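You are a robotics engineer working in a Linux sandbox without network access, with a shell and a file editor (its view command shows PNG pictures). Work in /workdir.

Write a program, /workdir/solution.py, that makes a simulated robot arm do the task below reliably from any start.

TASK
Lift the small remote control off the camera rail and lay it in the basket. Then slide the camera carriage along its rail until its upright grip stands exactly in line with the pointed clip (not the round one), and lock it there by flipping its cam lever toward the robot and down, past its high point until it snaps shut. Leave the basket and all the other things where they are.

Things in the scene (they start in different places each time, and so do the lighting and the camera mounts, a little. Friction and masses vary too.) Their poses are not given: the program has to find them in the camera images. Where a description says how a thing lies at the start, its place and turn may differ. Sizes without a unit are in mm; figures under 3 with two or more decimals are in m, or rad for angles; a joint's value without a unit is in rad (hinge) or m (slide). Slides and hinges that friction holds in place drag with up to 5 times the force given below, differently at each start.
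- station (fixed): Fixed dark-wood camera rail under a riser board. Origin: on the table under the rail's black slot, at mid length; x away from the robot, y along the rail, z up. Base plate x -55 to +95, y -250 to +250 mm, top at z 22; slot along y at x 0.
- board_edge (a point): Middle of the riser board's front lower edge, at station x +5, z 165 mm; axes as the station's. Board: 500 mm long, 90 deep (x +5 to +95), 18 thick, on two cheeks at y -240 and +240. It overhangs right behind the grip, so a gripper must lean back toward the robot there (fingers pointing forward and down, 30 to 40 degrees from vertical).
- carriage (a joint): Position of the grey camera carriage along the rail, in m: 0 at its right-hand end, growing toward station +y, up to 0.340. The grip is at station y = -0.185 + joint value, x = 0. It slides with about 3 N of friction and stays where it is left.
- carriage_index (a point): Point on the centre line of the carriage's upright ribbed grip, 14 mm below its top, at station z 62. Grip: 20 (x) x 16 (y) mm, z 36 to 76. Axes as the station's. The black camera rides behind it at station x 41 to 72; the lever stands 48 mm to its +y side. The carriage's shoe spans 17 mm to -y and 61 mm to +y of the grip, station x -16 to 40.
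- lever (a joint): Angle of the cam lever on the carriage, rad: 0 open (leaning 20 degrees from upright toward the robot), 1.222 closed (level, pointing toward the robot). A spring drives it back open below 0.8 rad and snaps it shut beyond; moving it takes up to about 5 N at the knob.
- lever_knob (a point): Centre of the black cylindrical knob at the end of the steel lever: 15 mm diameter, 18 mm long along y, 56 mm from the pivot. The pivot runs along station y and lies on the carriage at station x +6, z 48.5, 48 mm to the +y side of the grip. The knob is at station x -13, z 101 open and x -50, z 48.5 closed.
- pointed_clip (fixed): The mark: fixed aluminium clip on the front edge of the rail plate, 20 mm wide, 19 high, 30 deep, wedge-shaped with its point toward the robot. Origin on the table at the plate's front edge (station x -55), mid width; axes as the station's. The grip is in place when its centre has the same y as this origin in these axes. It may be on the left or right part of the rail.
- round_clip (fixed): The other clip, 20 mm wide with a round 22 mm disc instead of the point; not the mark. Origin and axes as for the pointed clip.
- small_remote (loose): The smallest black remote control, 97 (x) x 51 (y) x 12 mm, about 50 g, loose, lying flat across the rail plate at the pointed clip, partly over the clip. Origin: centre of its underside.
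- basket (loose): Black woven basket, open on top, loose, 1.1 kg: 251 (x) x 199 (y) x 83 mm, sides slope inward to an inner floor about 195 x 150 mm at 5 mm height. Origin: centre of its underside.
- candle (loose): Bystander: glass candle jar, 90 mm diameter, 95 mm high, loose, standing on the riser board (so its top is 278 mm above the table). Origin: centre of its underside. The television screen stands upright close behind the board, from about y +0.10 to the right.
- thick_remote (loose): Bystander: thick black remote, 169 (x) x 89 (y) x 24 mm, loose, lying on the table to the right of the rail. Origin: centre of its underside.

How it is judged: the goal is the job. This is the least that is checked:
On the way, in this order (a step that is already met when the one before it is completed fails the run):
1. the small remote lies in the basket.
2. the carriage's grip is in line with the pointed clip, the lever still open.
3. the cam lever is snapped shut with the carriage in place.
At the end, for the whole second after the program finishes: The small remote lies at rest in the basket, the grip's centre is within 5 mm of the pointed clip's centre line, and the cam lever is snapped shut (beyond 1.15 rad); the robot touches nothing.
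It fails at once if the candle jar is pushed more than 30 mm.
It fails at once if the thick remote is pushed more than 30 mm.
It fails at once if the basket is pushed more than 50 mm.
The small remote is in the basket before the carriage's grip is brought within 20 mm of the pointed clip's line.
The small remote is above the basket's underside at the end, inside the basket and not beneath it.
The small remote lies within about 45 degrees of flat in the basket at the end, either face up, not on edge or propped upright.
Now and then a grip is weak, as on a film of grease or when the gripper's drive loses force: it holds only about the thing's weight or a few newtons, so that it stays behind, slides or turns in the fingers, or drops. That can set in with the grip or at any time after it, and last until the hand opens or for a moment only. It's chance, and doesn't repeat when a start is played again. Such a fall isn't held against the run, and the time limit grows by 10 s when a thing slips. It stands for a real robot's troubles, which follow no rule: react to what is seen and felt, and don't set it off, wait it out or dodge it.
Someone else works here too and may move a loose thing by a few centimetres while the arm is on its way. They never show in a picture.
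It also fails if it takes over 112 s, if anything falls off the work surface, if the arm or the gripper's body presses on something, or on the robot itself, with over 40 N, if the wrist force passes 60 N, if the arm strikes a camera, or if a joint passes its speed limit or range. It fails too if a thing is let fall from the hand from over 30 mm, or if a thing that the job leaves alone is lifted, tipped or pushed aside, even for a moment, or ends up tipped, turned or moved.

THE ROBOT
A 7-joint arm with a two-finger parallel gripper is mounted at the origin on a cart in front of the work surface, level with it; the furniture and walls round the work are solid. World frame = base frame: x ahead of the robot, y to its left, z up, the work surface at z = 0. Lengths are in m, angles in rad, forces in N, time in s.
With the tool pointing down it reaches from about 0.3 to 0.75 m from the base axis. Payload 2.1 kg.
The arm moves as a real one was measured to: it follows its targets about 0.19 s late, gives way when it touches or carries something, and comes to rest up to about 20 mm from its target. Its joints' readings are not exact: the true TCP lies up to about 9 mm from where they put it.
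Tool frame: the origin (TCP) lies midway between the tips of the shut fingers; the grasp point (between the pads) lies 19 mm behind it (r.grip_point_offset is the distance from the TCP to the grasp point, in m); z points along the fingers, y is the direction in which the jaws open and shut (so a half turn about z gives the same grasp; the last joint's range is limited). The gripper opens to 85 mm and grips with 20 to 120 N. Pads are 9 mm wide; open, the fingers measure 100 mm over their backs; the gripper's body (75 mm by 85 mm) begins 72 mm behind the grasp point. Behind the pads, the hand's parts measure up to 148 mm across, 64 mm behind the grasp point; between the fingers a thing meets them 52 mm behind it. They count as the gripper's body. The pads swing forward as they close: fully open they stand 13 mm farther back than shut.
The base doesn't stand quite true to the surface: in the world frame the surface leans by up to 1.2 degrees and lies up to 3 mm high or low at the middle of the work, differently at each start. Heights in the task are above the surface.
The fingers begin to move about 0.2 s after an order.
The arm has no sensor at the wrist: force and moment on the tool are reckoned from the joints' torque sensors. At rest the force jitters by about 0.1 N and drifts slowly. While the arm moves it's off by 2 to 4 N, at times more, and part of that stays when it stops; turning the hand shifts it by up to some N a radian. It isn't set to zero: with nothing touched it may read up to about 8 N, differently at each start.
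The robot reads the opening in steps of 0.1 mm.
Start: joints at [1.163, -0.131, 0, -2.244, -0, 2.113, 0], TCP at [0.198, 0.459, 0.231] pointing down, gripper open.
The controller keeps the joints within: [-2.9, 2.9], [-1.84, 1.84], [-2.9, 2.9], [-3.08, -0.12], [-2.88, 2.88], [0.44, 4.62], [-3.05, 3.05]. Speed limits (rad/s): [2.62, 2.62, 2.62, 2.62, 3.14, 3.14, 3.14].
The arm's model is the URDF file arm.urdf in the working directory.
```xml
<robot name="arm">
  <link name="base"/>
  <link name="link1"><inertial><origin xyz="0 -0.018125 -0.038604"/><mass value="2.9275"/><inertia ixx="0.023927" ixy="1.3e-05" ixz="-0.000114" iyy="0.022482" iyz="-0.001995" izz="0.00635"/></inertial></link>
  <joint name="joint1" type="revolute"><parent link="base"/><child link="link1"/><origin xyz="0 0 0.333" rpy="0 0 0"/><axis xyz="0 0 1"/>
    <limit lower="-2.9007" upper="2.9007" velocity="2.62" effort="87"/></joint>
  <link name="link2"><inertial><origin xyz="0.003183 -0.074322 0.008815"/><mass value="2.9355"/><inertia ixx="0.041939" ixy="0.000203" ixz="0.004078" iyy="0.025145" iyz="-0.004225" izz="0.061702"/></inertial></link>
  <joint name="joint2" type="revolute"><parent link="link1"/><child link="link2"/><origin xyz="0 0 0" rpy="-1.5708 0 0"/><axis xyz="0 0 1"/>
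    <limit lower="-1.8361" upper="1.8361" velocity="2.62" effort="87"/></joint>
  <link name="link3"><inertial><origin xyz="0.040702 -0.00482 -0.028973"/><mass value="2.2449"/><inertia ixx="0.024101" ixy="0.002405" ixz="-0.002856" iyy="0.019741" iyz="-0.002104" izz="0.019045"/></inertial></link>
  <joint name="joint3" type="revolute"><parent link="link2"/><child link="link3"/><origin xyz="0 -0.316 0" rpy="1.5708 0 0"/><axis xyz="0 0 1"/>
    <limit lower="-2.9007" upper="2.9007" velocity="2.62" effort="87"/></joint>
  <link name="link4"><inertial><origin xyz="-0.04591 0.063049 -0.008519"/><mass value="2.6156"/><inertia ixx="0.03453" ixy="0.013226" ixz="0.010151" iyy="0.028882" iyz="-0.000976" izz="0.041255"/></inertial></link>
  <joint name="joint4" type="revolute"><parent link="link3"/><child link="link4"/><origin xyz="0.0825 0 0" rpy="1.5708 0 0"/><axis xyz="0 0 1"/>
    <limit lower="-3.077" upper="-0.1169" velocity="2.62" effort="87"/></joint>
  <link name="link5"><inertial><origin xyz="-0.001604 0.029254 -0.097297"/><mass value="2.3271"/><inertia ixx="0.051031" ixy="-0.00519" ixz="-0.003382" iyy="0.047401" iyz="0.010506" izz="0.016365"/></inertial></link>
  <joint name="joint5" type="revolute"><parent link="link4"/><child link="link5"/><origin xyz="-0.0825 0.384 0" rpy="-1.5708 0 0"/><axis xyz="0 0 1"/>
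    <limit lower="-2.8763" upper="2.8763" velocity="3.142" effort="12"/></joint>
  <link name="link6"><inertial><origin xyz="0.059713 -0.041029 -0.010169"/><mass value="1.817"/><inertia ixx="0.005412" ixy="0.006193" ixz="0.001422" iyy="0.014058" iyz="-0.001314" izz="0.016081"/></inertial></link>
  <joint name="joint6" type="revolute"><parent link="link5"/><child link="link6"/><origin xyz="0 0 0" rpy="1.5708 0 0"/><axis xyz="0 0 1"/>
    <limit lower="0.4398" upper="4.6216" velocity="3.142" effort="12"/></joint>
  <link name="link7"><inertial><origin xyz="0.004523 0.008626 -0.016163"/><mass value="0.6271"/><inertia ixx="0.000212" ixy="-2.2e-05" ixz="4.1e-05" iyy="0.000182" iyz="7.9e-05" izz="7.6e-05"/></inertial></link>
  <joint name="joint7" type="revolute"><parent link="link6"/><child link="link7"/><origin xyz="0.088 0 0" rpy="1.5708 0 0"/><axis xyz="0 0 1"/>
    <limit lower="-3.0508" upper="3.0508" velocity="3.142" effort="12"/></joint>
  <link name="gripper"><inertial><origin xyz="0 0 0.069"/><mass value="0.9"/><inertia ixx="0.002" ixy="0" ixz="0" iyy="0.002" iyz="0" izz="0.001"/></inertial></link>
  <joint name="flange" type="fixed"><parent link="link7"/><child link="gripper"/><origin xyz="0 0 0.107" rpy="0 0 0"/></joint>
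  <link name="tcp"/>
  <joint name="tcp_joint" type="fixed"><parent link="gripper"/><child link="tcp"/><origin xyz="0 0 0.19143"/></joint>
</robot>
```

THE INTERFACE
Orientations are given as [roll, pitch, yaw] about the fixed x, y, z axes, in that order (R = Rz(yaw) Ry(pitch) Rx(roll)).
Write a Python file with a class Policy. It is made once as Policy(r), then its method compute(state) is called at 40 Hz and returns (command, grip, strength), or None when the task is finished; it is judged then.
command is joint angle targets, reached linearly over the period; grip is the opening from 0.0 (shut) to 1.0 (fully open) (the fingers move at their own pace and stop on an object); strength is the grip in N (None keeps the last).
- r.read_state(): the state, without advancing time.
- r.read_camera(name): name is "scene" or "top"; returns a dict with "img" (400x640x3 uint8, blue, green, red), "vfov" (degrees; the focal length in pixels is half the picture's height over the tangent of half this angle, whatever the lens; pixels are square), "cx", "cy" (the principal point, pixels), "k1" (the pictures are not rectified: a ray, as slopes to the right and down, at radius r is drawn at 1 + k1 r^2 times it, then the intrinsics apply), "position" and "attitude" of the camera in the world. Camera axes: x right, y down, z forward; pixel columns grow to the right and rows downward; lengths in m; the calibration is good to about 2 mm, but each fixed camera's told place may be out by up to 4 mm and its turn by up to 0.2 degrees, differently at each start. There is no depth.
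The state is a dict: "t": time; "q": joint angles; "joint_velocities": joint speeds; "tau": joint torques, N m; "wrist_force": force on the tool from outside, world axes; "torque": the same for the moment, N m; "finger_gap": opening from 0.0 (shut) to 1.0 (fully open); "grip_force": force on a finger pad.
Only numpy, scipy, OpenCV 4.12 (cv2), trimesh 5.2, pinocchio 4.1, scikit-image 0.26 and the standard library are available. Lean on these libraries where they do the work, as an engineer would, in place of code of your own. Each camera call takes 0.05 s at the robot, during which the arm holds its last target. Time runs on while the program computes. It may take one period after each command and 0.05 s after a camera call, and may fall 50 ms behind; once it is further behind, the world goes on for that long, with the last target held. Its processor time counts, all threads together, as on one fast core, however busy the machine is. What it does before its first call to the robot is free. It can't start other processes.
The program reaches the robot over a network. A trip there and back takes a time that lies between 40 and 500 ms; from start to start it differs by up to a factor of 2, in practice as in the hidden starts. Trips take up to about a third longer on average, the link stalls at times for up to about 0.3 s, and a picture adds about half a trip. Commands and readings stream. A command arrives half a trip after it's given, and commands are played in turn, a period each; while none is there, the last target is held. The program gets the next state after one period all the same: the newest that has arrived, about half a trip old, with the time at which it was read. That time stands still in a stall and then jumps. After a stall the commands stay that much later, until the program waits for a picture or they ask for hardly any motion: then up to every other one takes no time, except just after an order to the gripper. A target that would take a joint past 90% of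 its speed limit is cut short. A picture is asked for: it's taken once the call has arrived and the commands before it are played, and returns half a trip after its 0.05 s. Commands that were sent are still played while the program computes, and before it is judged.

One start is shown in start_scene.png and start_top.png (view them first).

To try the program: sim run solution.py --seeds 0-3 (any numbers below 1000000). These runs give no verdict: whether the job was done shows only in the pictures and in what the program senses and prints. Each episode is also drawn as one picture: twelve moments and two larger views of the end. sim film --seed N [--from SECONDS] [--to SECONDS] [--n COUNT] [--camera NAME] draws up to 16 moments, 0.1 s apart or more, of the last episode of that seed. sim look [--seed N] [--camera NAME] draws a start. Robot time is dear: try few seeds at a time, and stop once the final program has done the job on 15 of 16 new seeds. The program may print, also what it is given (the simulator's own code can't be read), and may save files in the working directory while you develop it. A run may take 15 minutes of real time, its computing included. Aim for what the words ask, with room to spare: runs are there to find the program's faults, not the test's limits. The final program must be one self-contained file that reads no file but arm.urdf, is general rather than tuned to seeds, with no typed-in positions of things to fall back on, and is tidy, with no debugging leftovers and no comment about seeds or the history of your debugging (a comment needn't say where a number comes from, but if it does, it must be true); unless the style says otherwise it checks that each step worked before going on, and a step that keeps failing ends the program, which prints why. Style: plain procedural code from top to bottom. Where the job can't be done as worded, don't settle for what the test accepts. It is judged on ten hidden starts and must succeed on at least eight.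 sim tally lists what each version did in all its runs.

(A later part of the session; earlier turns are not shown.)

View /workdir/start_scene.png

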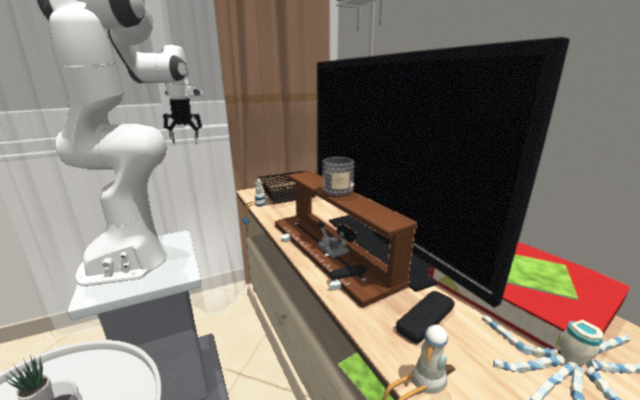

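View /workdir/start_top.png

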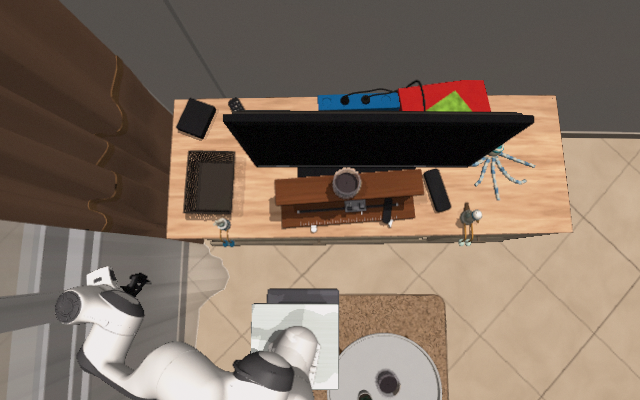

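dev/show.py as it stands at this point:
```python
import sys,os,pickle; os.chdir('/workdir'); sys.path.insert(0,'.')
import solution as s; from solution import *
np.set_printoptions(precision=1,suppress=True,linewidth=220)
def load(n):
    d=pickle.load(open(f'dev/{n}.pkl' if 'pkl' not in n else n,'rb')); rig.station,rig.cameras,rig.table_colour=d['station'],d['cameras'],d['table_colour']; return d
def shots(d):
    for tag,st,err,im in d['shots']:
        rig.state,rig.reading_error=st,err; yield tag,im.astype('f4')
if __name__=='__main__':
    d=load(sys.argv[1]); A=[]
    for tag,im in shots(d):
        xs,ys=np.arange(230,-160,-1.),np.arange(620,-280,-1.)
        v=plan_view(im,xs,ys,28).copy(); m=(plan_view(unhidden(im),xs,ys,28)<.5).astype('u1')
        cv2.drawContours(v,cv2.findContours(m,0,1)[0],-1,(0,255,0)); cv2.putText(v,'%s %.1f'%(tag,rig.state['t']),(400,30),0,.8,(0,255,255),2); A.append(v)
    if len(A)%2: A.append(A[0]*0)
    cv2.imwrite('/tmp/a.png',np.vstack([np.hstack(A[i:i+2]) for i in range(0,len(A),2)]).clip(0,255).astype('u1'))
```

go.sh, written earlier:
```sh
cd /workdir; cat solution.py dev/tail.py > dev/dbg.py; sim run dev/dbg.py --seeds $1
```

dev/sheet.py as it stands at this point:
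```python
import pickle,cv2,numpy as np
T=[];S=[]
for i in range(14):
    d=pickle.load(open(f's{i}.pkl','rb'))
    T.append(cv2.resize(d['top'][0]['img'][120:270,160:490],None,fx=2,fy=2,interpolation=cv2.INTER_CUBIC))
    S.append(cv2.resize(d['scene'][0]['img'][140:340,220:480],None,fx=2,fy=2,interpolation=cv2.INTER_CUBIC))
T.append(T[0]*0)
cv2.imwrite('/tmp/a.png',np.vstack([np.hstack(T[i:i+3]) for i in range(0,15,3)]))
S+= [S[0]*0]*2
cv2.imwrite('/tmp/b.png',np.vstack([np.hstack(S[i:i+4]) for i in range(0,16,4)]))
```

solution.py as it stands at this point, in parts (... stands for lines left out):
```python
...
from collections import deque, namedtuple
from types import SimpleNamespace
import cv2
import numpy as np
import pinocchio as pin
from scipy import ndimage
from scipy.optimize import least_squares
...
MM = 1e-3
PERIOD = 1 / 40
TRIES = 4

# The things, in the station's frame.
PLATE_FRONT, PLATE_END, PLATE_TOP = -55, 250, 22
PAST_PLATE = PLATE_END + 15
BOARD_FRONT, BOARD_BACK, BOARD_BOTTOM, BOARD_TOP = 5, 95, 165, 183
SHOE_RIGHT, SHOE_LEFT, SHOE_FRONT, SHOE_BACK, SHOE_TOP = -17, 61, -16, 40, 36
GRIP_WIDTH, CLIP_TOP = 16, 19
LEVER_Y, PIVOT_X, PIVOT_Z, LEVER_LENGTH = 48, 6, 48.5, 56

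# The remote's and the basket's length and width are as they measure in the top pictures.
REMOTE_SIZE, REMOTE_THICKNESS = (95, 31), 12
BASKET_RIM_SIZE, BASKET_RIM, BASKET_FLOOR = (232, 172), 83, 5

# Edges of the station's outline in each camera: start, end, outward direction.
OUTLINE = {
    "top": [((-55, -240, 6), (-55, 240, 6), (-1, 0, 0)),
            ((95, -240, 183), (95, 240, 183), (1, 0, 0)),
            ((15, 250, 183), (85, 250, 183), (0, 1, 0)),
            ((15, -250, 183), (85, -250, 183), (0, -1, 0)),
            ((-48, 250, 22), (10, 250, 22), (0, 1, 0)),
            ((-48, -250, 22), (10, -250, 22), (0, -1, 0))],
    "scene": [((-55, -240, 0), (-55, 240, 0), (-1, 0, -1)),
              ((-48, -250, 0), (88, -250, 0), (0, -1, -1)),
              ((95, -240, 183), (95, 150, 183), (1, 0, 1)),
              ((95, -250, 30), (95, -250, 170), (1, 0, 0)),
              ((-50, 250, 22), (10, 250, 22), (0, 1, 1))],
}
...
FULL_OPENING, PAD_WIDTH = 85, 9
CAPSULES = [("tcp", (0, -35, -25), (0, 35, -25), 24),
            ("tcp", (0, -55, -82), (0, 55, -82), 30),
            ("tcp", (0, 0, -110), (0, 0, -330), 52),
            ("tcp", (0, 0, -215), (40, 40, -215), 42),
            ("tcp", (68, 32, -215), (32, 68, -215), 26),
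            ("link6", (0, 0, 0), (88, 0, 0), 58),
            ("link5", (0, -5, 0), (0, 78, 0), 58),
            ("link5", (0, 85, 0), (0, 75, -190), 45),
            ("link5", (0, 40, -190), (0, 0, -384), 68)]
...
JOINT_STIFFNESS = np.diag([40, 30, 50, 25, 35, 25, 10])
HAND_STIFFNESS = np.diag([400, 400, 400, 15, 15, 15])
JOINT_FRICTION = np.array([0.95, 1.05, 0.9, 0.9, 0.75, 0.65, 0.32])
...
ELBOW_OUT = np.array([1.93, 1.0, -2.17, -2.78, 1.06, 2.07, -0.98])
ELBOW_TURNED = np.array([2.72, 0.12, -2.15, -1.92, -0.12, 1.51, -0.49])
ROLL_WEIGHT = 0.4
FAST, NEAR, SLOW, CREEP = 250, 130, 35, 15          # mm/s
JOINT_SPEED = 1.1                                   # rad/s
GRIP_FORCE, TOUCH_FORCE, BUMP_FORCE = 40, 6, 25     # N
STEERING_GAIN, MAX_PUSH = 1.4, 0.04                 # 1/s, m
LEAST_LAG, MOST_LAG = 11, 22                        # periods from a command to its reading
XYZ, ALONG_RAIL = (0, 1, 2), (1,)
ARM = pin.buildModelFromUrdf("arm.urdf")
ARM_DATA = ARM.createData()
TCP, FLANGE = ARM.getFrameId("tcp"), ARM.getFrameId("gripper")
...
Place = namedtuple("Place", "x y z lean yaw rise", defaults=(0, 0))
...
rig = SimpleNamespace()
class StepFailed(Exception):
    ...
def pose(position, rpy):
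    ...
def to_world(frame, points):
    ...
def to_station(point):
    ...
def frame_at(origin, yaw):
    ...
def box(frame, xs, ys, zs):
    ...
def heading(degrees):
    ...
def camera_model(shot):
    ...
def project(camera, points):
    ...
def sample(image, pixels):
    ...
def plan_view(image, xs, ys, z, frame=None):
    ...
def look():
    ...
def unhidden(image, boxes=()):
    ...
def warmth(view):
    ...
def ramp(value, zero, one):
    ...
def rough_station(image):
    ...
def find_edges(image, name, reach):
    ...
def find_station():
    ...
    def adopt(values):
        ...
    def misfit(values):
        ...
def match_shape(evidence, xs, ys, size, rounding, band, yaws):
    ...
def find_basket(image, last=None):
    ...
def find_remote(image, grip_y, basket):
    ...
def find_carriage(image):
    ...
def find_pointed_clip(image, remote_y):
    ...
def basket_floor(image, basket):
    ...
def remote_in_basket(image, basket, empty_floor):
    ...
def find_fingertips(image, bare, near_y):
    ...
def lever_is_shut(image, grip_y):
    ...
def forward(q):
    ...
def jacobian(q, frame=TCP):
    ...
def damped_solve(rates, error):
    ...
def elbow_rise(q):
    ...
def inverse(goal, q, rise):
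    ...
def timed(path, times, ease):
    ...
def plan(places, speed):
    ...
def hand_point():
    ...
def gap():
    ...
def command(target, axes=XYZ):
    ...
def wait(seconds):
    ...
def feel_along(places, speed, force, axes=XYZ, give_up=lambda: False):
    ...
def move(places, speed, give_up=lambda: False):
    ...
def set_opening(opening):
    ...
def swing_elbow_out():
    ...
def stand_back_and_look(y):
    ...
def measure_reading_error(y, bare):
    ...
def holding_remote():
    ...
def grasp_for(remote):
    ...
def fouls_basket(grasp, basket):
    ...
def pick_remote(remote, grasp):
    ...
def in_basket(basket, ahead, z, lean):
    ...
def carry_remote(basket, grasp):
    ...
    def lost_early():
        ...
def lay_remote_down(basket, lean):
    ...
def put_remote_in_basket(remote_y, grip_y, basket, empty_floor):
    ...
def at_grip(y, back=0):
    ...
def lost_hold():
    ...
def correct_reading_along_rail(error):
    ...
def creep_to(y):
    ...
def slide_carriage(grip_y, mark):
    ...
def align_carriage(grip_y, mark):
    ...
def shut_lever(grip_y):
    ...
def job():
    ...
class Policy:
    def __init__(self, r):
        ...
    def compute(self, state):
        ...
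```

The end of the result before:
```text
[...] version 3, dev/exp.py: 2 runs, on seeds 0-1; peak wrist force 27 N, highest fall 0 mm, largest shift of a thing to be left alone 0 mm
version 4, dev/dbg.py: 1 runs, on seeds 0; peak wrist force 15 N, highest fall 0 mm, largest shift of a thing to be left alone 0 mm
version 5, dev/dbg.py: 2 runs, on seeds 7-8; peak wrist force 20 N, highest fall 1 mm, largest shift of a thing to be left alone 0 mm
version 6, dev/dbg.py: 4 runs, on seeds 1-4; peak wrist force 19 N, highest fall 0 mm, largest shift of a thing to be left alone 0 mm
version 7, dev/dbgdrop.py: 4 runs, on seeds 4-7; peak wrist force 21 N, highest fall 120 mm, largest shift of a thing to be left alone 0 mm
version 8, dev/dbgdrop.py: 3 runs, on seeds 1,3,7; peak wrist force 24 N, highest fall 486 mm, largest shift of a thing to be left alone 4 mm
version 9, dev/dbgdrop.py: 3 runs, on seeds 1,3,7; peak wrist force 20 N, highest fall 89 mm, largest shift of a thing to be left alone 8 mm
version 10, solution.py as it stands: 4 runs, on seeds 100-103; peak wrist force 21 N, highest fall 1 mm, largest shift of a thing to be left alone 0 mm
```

```bash
cd /workdir && sed -n 325,546p solution.py
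```

```bash
cd /workdir && python3 -c "
import cv2,numpy as np
im=cv2.imread('pics/film_37_100.png')
a=cv2.resize(im[870:960,200:320],None,fx=8,fy=8,interpolation=cv2.INTER_CUBIC)
b=cv2.resize(im[860:950,820:940],None,fx=8,fy=8,interpolation=cv2.INTER_CUBIC)
cv2.imwrite('/tmp/a.png',np.hstack([a,b]))"; sim film --seed 100 --from 52 --to 66 --n 16 --camera top
```

View /tmp/a.png

```text
    if grey[np.abs(ys - middle) < length / 2].mean() < 15:
        raise StepFailed("the carriage isn't seen")
    slope = np.gradient(ndimage.gaussian_filter1d(grey, 2))
    ends = []
    for side in (-1, 1):
        near = np.abs(ys - middle - side * length / 2) < 12
        weight = np.clip(-side * slope[near], 0, None) ** 2
        ends.append(np.average(ys[near], weights=weight))
    return np.mean(ends) - (SHOE_LEFT + SHOE_RIGHT) / 2


def find_pointed_clip(image, remote_y):
    """Station y of the clip at which the remote lay, checked to be the one that tapers."""
    xs, ys = np.arange(PLATE_FRONT - 25, PLATE_FRONT - 3), np.arange(-220, 220, 0.5)
    view = plan_view(image, xs, ys, CLIP_TOP - 2)
    table = np.median(warmth(view[-10:]))
    metal = ramp(warmth(view), 0.75 * table, 0.1 * table)
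    metal *= ramp(view[..., 0] / rig.table_colour[0], 0.5, 0.7)
    metal = ndimage.white_tophat(metal, (1, 80))
    amount = ndimage.uniform_filter1d(metal[-12:].mean(0), 36)
    clips = []
    for _ in range(2):
        if amount.max() < 0.35:
            raise StepFailed("the two clips aren't seen")
        distance = np.abs(ys - ys[amount.argmax()])
        near = metal * (distance < 16)
        clips.append(SimpleNamespace(y=np.average(ys, weights=near[4:].sum(0)),
                                     bluntness=near[:10].mean() / near[-8:].mean()))
        amount[distance < 50] = 0
    pointed, other = sorted(clips, key=lambda clip: abs(clip.y - remote_y))
    if pointed.bluntness > other.bluntness + 0.2:
        raise StepFailed("the clip at the remote's place isn't the pointed one")
    return pointed.y


def basket_floor(image, basket):
    """Log brightness of the basket's floor on a 2 mm grid, without the specks of the weave."""
    red = plan_view(image[..., 2], np.arange(-100, 100, 2), np.arange(-70, 70, 2),
                    BASKET_FLOOR + REMOTE_THICKNESS, frame_at(basket.centre, basket.yaw))
    return np.log(ndimage.grey_opening(red, 5) + 1)


def remote_in_basket(image, basket, empty_floor):
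    """Whether a dark patch of the remote's shape has appeared on the basket's floor."""
    darkening = empty_floor - basket_floor(image, basket)
    evidence = np.clip(darkening - np.median(darkening), -0.5, 0.5)
    xs, ys = (2 * np.arange(count) for count in evidence.shape)
    found = match_shape(evidence, xs, ys, REMOTE_SIZE, 12, 12, range(-90, 90, 10))
    return found.score > 0.06


def find_fingertips(image, bare, near_y):
    """Station x and y of the shut grey fingertips on the plate; `bare` shows it without them."""
    xs, ys = np.arange(-46, 6, 0.5), near_y + np.arange(-22, 22, 0.5)
    view, before = (plan_view(picture, xs, ys, PLATE_TOP + 8) for picture in (image, bare))
    wood = np.median(before, axis=(0, 1))
    grey = (view - before) @ [1, 0, -wood[0] / wood[2]]
    if grey.max() < 20:
        raise StepFailed("the fingertips aren't seen on the rail plate")
    grey = ramp(grey, 0.25 * grey.max(), 0.75 * grey.max())
    y = np.average(ys, weights=grey.sum(0))
    along = grey[:, np.abs(ys - y) < 6].mean(1)
    return np.array([xs[along > along.max() / 2].max() - PAD_WIDTH / 2, y])


def lever_is_shut(image, grip_y):
    """Whether the black knob is seen where it lies when the lever is level."""
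    spread = np.arange(-3, 4)
    knob = plan_view(image, PIVOT_X - LEVER_LENGTH + spread, grip_y + LEVER_Y + spread, PIVOT_Z + 4)
    colour = knob.mean((0, 1))
    return colour[2] < 0.45 * rig.table_colour[2] and warmth(colour) < 0.22


# ---------------------------------------------------------------- the arm

def forward(q):
    pin.framesForwardKinematics(ARM, ARM_DATA, q)
    return ARM_DATA.oMf[TCP].homogeneous


def jacobian(q, frame=TCP):
    return pin.computeFrameJacobian(ARM, ARM_DATA, q, frame, pin.LOCAL_WORLD_ALIGNED)


def damped_solve(rates, error):
    return rates.T @ np.linalg.solve(rates @ rates.T + 1e-5 * np.eye(len(rates)), error)


def elbow_rise(q):
    """The `rise` of `inverse` that these joint angles satisfy."""
    lifted = max(ELBOW_OUT[1] - q[1], 0)
    return min(lifted / (lifted + ROLL_WEIGHT * abs(q[4]) + 1e-9), 1)


def inverse(goal, q, rise):
    """Joint angles close to q that put the TCP at the goal.

    With rise 0 the shoulder is held bent, the elbow out to the left: at the rail that keeps the
    leaning hand away from singular postures and joint limits. With rise 1 the forearm's roll is
    held at zero instead, which brings the elbow up and the wrist away from the curtain.
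    """
    posture = np.array([0, 1 - rise, 0, 0, ROLL_WEIGHT * rise, 0, 0])
    for _ in range(40):
        now = forward(q)
        error = np.r_[goal[:3, 3] - now[:3, 3], pin.log3(goal[:3, :3] @ now[:3, :3].T),
                      (1 - rise) * ELBOW_OUT[1] - posture @ q]
        if np.abs(error).max() < 1e-4:
            break
        step = damped_solve(np.vstack([jacobian(q), posture]), error)
        q = q + step * min(1, 0.2 / np.abs(step).max())
    room = np.minimum(q - ARM.lowerPositionLimit, ARM.upperPositionLimit - q).min()
    if np.abs(error).max() > 1e-3 or room < 0.04:
        raise StepFailed(f"the hand can't reach station {to_station(goal[:3, 3]).round()} mm")
    return q


def timed(path, times, ease):
    """The joint path sampled once a period, its corners and ends rounded over `ease` periods."""
    clock = np.arange(-ease, times[-1] / PERIOD + ease + 1) * PERIOD
    targets = np.stack([np.interp(clock, times, joint) for joint in np.transpose(path)], 1)
    return ndimage.uniform_filter1d(targets, 2 * ease + 1, axis=0, mode="nearest")


def plan(places, speed):
    """Joint targets along straight lines through the places."""
    path, times, rise = [rig.q], [0], elbow_rise(rig.q)
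    for place in places:
        start = forward(path[-1])
        goal = rig.station @ pose(np.array(place[:3]) * MM, np.radians([180, -place.lean, place.yaw]))
        shift = goal[:3, 3] - rig.reading_error - start[:3, 3]
        turn = pin.log3(goal[:3, :3] @ start[:3, :3].T)
        count = 1 + int(max(np.linalg.norm(shift) / 0.008, np.linalg.norm(turn) / 0.03,
                            abs(place.rise - rise) / 0.03))
        for share in np.arange(1, count + 1) / count:
            between = pose(start[:3, 3] + share * shift, (0, 0, 0))
            between[:3, :3] = pin.exp3(share * turn) @ start[:3, :3]
            path.append(inverse(between, path[-1], rise + share * (place.rise - rise)))
            times.append(times[-1] + max(np.linalg.norm(shift) / count / (speed * MM),
                                         np.abs(path[-1] - path[-2]).max() / JOINT_SPEED))
        rise = place.rise
    return timed(path, times, ease=int(np.clip(speed / 20, 3, 10)))


def hand_point():
    """The TCP in the station's frame, from the joints' readings and their measured error."""
    return to_station(forward(rig.state["q"])[:3, 3] + rig.reading_error)


def gap():
    return rig.state["finger_gap"] * FULL_OPENING


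def command(target, axes=XYZ):
    """One period at the target, with a lead for joint friction and a push against sag and load.

    The push integrates, along the given station axes, how far the TCP is from its recent path.
    """
    rig.drag = np.clip(rig.drag + (target - rig.q) / 0.003, -1, 1)
    rig.q = target
    rig.trail.append(forward(target)[:3, 3])
    if not rig.stalled:
        errors = np.array(rig.trail)[:-LEAST_LAG] - forward(rig.state["q"])[:3, 3]
        error = errors[np.linalg.norm(errors, axis=1).argmin()]
        directions = rig.station[:3, list(axes)]
        rig.push = np.clip(rig.push + STEERING_GAIN * PERIOD * directions @ (error @ directions),
                           -MAX_PUSH, MAX_PUSH)
    rates = jacobian(target, FLANGE)
    lead = np.linalg.solve(JOINT_STIFFNESS + rates.T @ HAND_STIFFNESS @ rates, JOINT_FRICTION * rig.drag)
    q = target + lead + damped_solve(jacobian(target), np.r_[rig.push, 0, 0, 0])
    q = q.clip(ARM.lowerPositionLimit + 0.01, ARM.upperPositionLimit - 0.01)
    read_at = rig.state["t"]
    rig.state = yield q, rig.opening / FULL_OPENING, GRIP_FORCE
    rig.stalled = rig.state["t"] == read_at
    rig.forces.append(rig.state["wrist_force"])


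def wait(seconds):
    for _ in range(round(seconds / PERIOD)):
        yield from command(rig.q, axes=())


def feel_along(places, speed, force, axes=XYZ, give_up=lambda: False):
    """Move through the places. If resisted with the force (N), stop there and return the point."""
    targets = plan(places, speed)
    direction = (forward(targets[-1]) - forward(targets[0]))[:3, 3]
    direction /= np.linalg.norm(direction) + 1e-9
    unloaded = np.mean(rig.forces, axis=0)
    for index in range(len(targets) + LEAST_LAG):
        yield from command(targets[min(index, len(targets) - 1)], axes)
        while rig.stalled and speed <= SLOW:
            yield from command(rig.q, axes)
        load = np.mean(rig.forces, axis=0) - unloaded
        if -load @ direction > force or np.linalg.norm(load) > max(force, BUMP_FORCE):
            contact = hand_point()
            here = forward(rig.state["q"])[:3, 3]
            way_back = targets[:index + 1][::-2]
            overshoot = np.argmin([np.linalg.norm(forward(q)[:3, 3] - here) for q in way_back])
            for target in way_back[:overshoot + 1]:
                yield from command(target, axes=())
            return contact
        if give_up():
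            break
    return None


def move(places, speed, give_up=lambda: False):
    """Move through places that should be free."""
    contact = yield from feel_along(places, speed, BUMP_FORCE, give_up=give_up)
    if contact is not None:
        raise StepFailed(f"the hand bumped into something at station {contact.round()} mm")


def set_opening(opening):
    """Order the opening (mm) and wait until the fingers have moved and stopped."""
    before, rig.opening = gap(), opening
    gaps = deque(maxlen=8)
    for _ in range(round(2 / PERIOD)):
        yield from command(rig.q, axes=())
        if not rig.stalled:
            gaps.append(gap())
            if len(gaps) == gaps.maxlen and np.ptp(gaps) < 0.3 and abs(gap() - before) > 1:
                return
```

```text
picture: /workdir/pics/part_1_100.png
```

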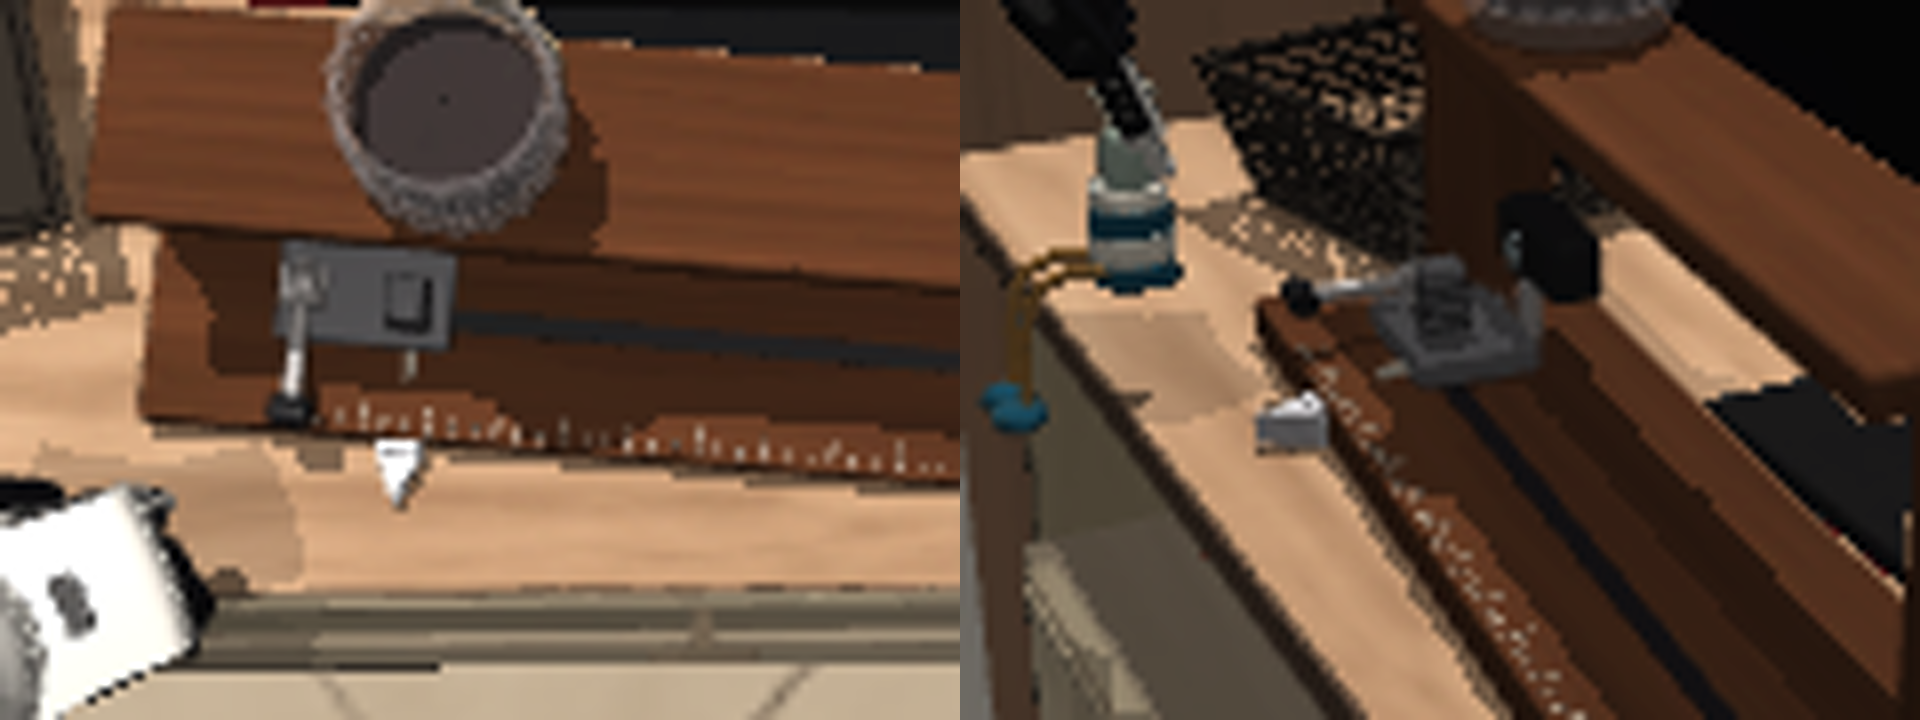

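```bash
cd /workdir && bash dev/go.sh 100,103
```

```text
seed 100: ran (91.29 s, 0.44 s of it while the program computed)
  peaks (forces smoothed over 0.04 s; joint_speed as a share of its limit): {'wrist_N': 21.57, 'joint_speed': 0.43}
  printed:
    62.4 The lever hasn't snapped shut.
    71.4 The lever hasn't snapped shut.
    80.5 The lever hasn't snapped shut.
    89.6 The lever hasn't snapped shut.
    89.6 Stopped: the lever is still open after 4 tries.
    run_502_93
seed 103: ran (62.58 s, 0.32 s of it while the program computed)
  peaks (forces smoothed over 0.04 s; joint_speed as a share of its limit): {'wrist_N': 19.29, 'joint_speed': 0.43}
  printed:
    61.0 Done: the remote is in the basket and the carriage is locked 1.2 mm from the mark.
    run_481_156
seed 100 drawn, picture: /workdir/pics/film_39_100.png
seed 103 drawn, picture: /workdir/pics/film_39_103.png
2 run
```

```bash
cd /workdir && cat > dev/lev.py <<'E'
import sys,glob; sys.path.insert(0,'/workdir/dev')
from show import *
A=[]
for f in sorted(glob.glob('dev/run_*.pkl')):
    d=load(f)
    S=list(zip(d['shots'],range(99)))
    last={}
    for (tag,st,err,im),i in S:
        if tag in('align_carriage','shut_lever'): last[tag]=(st,err,im)
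    if len(last)<2: print(f,[s[0] for s in d['shots']]); continue
    for tag,(st,err,im) in last.items():
        im=im.astype('f4'); rig.state,rig.reading_error=st,err
        g=find_carriage(im)
        v=plan_view(im,np.arange(30,-80,-.5),g+48+np.arange(35,-35,-.5),52.5)
        sp=np.arange(-3,4); k=plan_view(im,-50+sp,g+48+sp,52.5).mean((0,1))
        print(f,tag,round(g),k,round(k[2]/rig.table_colour[2],2),round(float(warmth(k)),2),lever_is_shut(im,g))
        v=v.copy(); cv2.rectangle(v,(70-7,160-7),(70+7,160+7),(0,255,0)); A.append(cv2.resize(v,None,fx=1.5,fy=1.5))
n=len(A)//2
cv2.imwrite('/tmp/a.png',np.vstack([np.hstack(A[0::2]),np.hstack(A[1::2])]).clip(0,255).astype('u1'))
E
python3 dev/lev.py
```

View /tmp/a.png

```text
dev/run_478_183.pkl align_carriage 135 [ 67.2  91.5 133.3] 0.61 0.33 False
dev/run_478_183.pkl shut_lever 135 [62.5 63.7 72.7] 0.33 0.07 True
dev/run_481_156.pkl align_carriage 117 [ 60.1  86.8 133.1] 0.55 0.38 False
dev/run_481_156.pkl shut_lever 117 [64.  61.2 63.3] 0.26 -0.01 True
dev/run_484_107.pkl align_carriage 125 [ 67.6  96.3 155.1] 0.63 0.39 False
dev/run_484_107.pkl shut_lever 125 [60.  60.3 65.3] 0.27 0.04 True
dev/run_488_147.pkl align_carriage -175 [ 57.3  83.1 134.3] 0.61 0.4 False
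dev/run_488_147.pkl shut_lever -175 [60.4 57.1 60.9] 0.28 0.0 True
dev/run_488_84.pkl align_carriage -177 [ 53.3  74.5 112.6] 0.51 0.35 False
dev/run_488_84.pkl shut_lever -178 [45.  46.1 47. ] 0.21 0.02 True
dev/run_490_124.pkl ['job', 'put_remote_in_basket', 'job', 'put_remote_in_basket', 'put_remote_in_basket', 'put_remote_in_basket', 'put_remote_in_basket']
dev/run_490_149.pkl align_carriage -160 [ 55.3  84.3 136. ] 0.58 0.42 False
dev/run_490_149.pkl shut_lever -160 [48.6 48.8 50.8] 0.22 0.02 True
dev/run_497_139.pkl align_carriage 125 [ 63.   89.7 137.8] 0.57 0.37 False
dev/run_497_139.pkl shut_lever 125 [58.4 56.6 60.8] 0.25 0.02 True
dev/run_500_120.pkl ['measure_reading_error', 'clear_remote', 'clear_remote', 'lay_remote_down', 'clear_remote', 'job', 'slide_carriage', 'job', 'flip_lever', 'job']
dev/run_502_93.pkl align_carriage 130 [ 79.8 100.9 144.2] 0.61 0.29 False
dev/run_502_93.pkl shut_lever 130 [ 93.1  96.7 108.2] 0.46 0.07 False
dev/run_504_137.pkl align_carriage -163 [ 67.2  94.9 148. ] 0.61 0.37 False
dev/run_504_137.pkl shut_lever -163 [47.4 45.  47.6] 0.2 0.0 True
```

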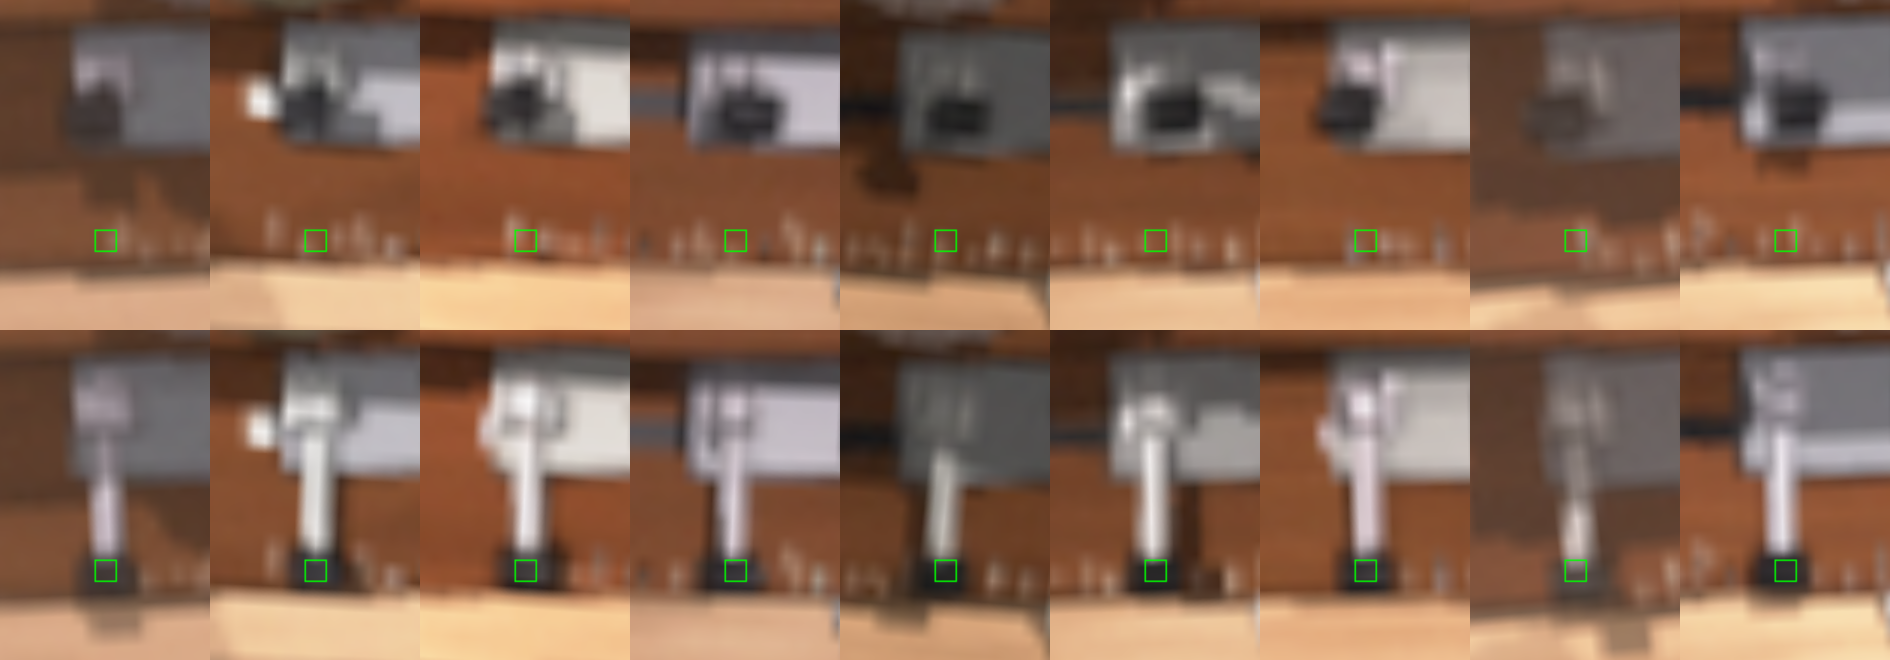

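```bash
cd /workdir && python3 - <<'E'
import re
s=open('solution.py').read()
a=s.index('def lever_is_shut'); b=s.index('# ---------------------------------------------------------------- the arm')
s=s[:a]+'''def lever_is_shut(image, grip_y):
    """Whether the steel lever is seen as a grey stripe across the wood in front of the shoe."""
    offsets = np.arange(-18, 19)
    view = plan_view(image, np.arange(SHOE_FRONT - 22, SHOE_FRONT - 8), grip_y + LEVER_Y + offsets,
                     PIVOT_Z).mean(0)
    stripe, beside = warmth(view[np.abs(offsets) < 5]), warmth(view[np.abs(offsets) > 9])
    return stripe.min() < 0.55 * np.median(beside)


'''+s[b:]
s=s.replace("LEVER_Y, PIVOT_X, PIVOT_Z, LEVER_LENGTH = 48, 6, 48.5, 56","LEVER_Y, PIVOT_X, PIVOT_Z = 48, 6, 48.5")
open('solution.py','w').write(s)
E
grep -n LEVER_LENGTH solution.py
cat > dev/lev2.py <<'E'
import sys,glob; sys.path.insert(0,'/workdir/dev')
from show import *
for f in sorted(glob.glob('dev/run_*.pkl')):
    d=load(f); out=[]
    for tag,im in shots(d):
        if tag in('align_carriage','shut_lever'):
            g=find_carriage(im); o=np.arange(-18,19)
            v=plan_view(im,np.arange(-38,-24),g+48+o,48.5).mean(0)
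            out.append('%s %.2f %s'%(tag[:4],warmth(v[abs(o)<5]).min()/np.median(warmth(v[abs(o)>9])),lever_is_shut(im,g)))
    print(f,out)
d=load('run_502_93'); A=[im for t,im in shots(d)]; print([t for t,im in shots(d)])
cv2.imwrite('/tmp/b.png',np.vstack([np.hstack(A[0:2]),np.hstack(A[2:4]),np.hstack(A[4:6])]).astype('u1'))
E
python3 dev/lev2.py
```

View /tmp/b.png

```text
dev/run_478_183.pkl ['alig 0.91 False', 'alig 0.93 False', 'shut 0.02 True']
dev/run_481_156.pkl ['alig 0.99 False', 'shut 0.02 True']
dev/run_484_107.pkl ['alig 0.98 False', 'shut 0.01 True']
dev/run_488_147.pkl ['alig 0.99 False', 'shut 0.02 True']
dev/run_488_84.pkl ['alig 0.98 False', 'shut 0.06 True']
dev/run_490_124.pkl []
dev/run_490_149.pkl ['alig 0.99 False', 'alig 0.99 False', 'shut 0.03 True']
dev/run_497_139.pkl ['alig 1.00 False', 'shut 0.05 True']
dev/run_500_120.pkl []
dev/run_502_93.pkl ['alig 0.98 False', 'shut 0.16 True', 'shut 0.16 True', 'shut 0.16 True', 'shut 0.16 True']
dev/run_504_137.pkl ['alig 1.01 False', 'shut 0.00 True']
['job', 'put_remote_in_basket', 'job', 'put_remote_in_basket', 'align_carriage', 'shut_lever', 'shut_lever', 'shut_lever', 'shut_lever']
```

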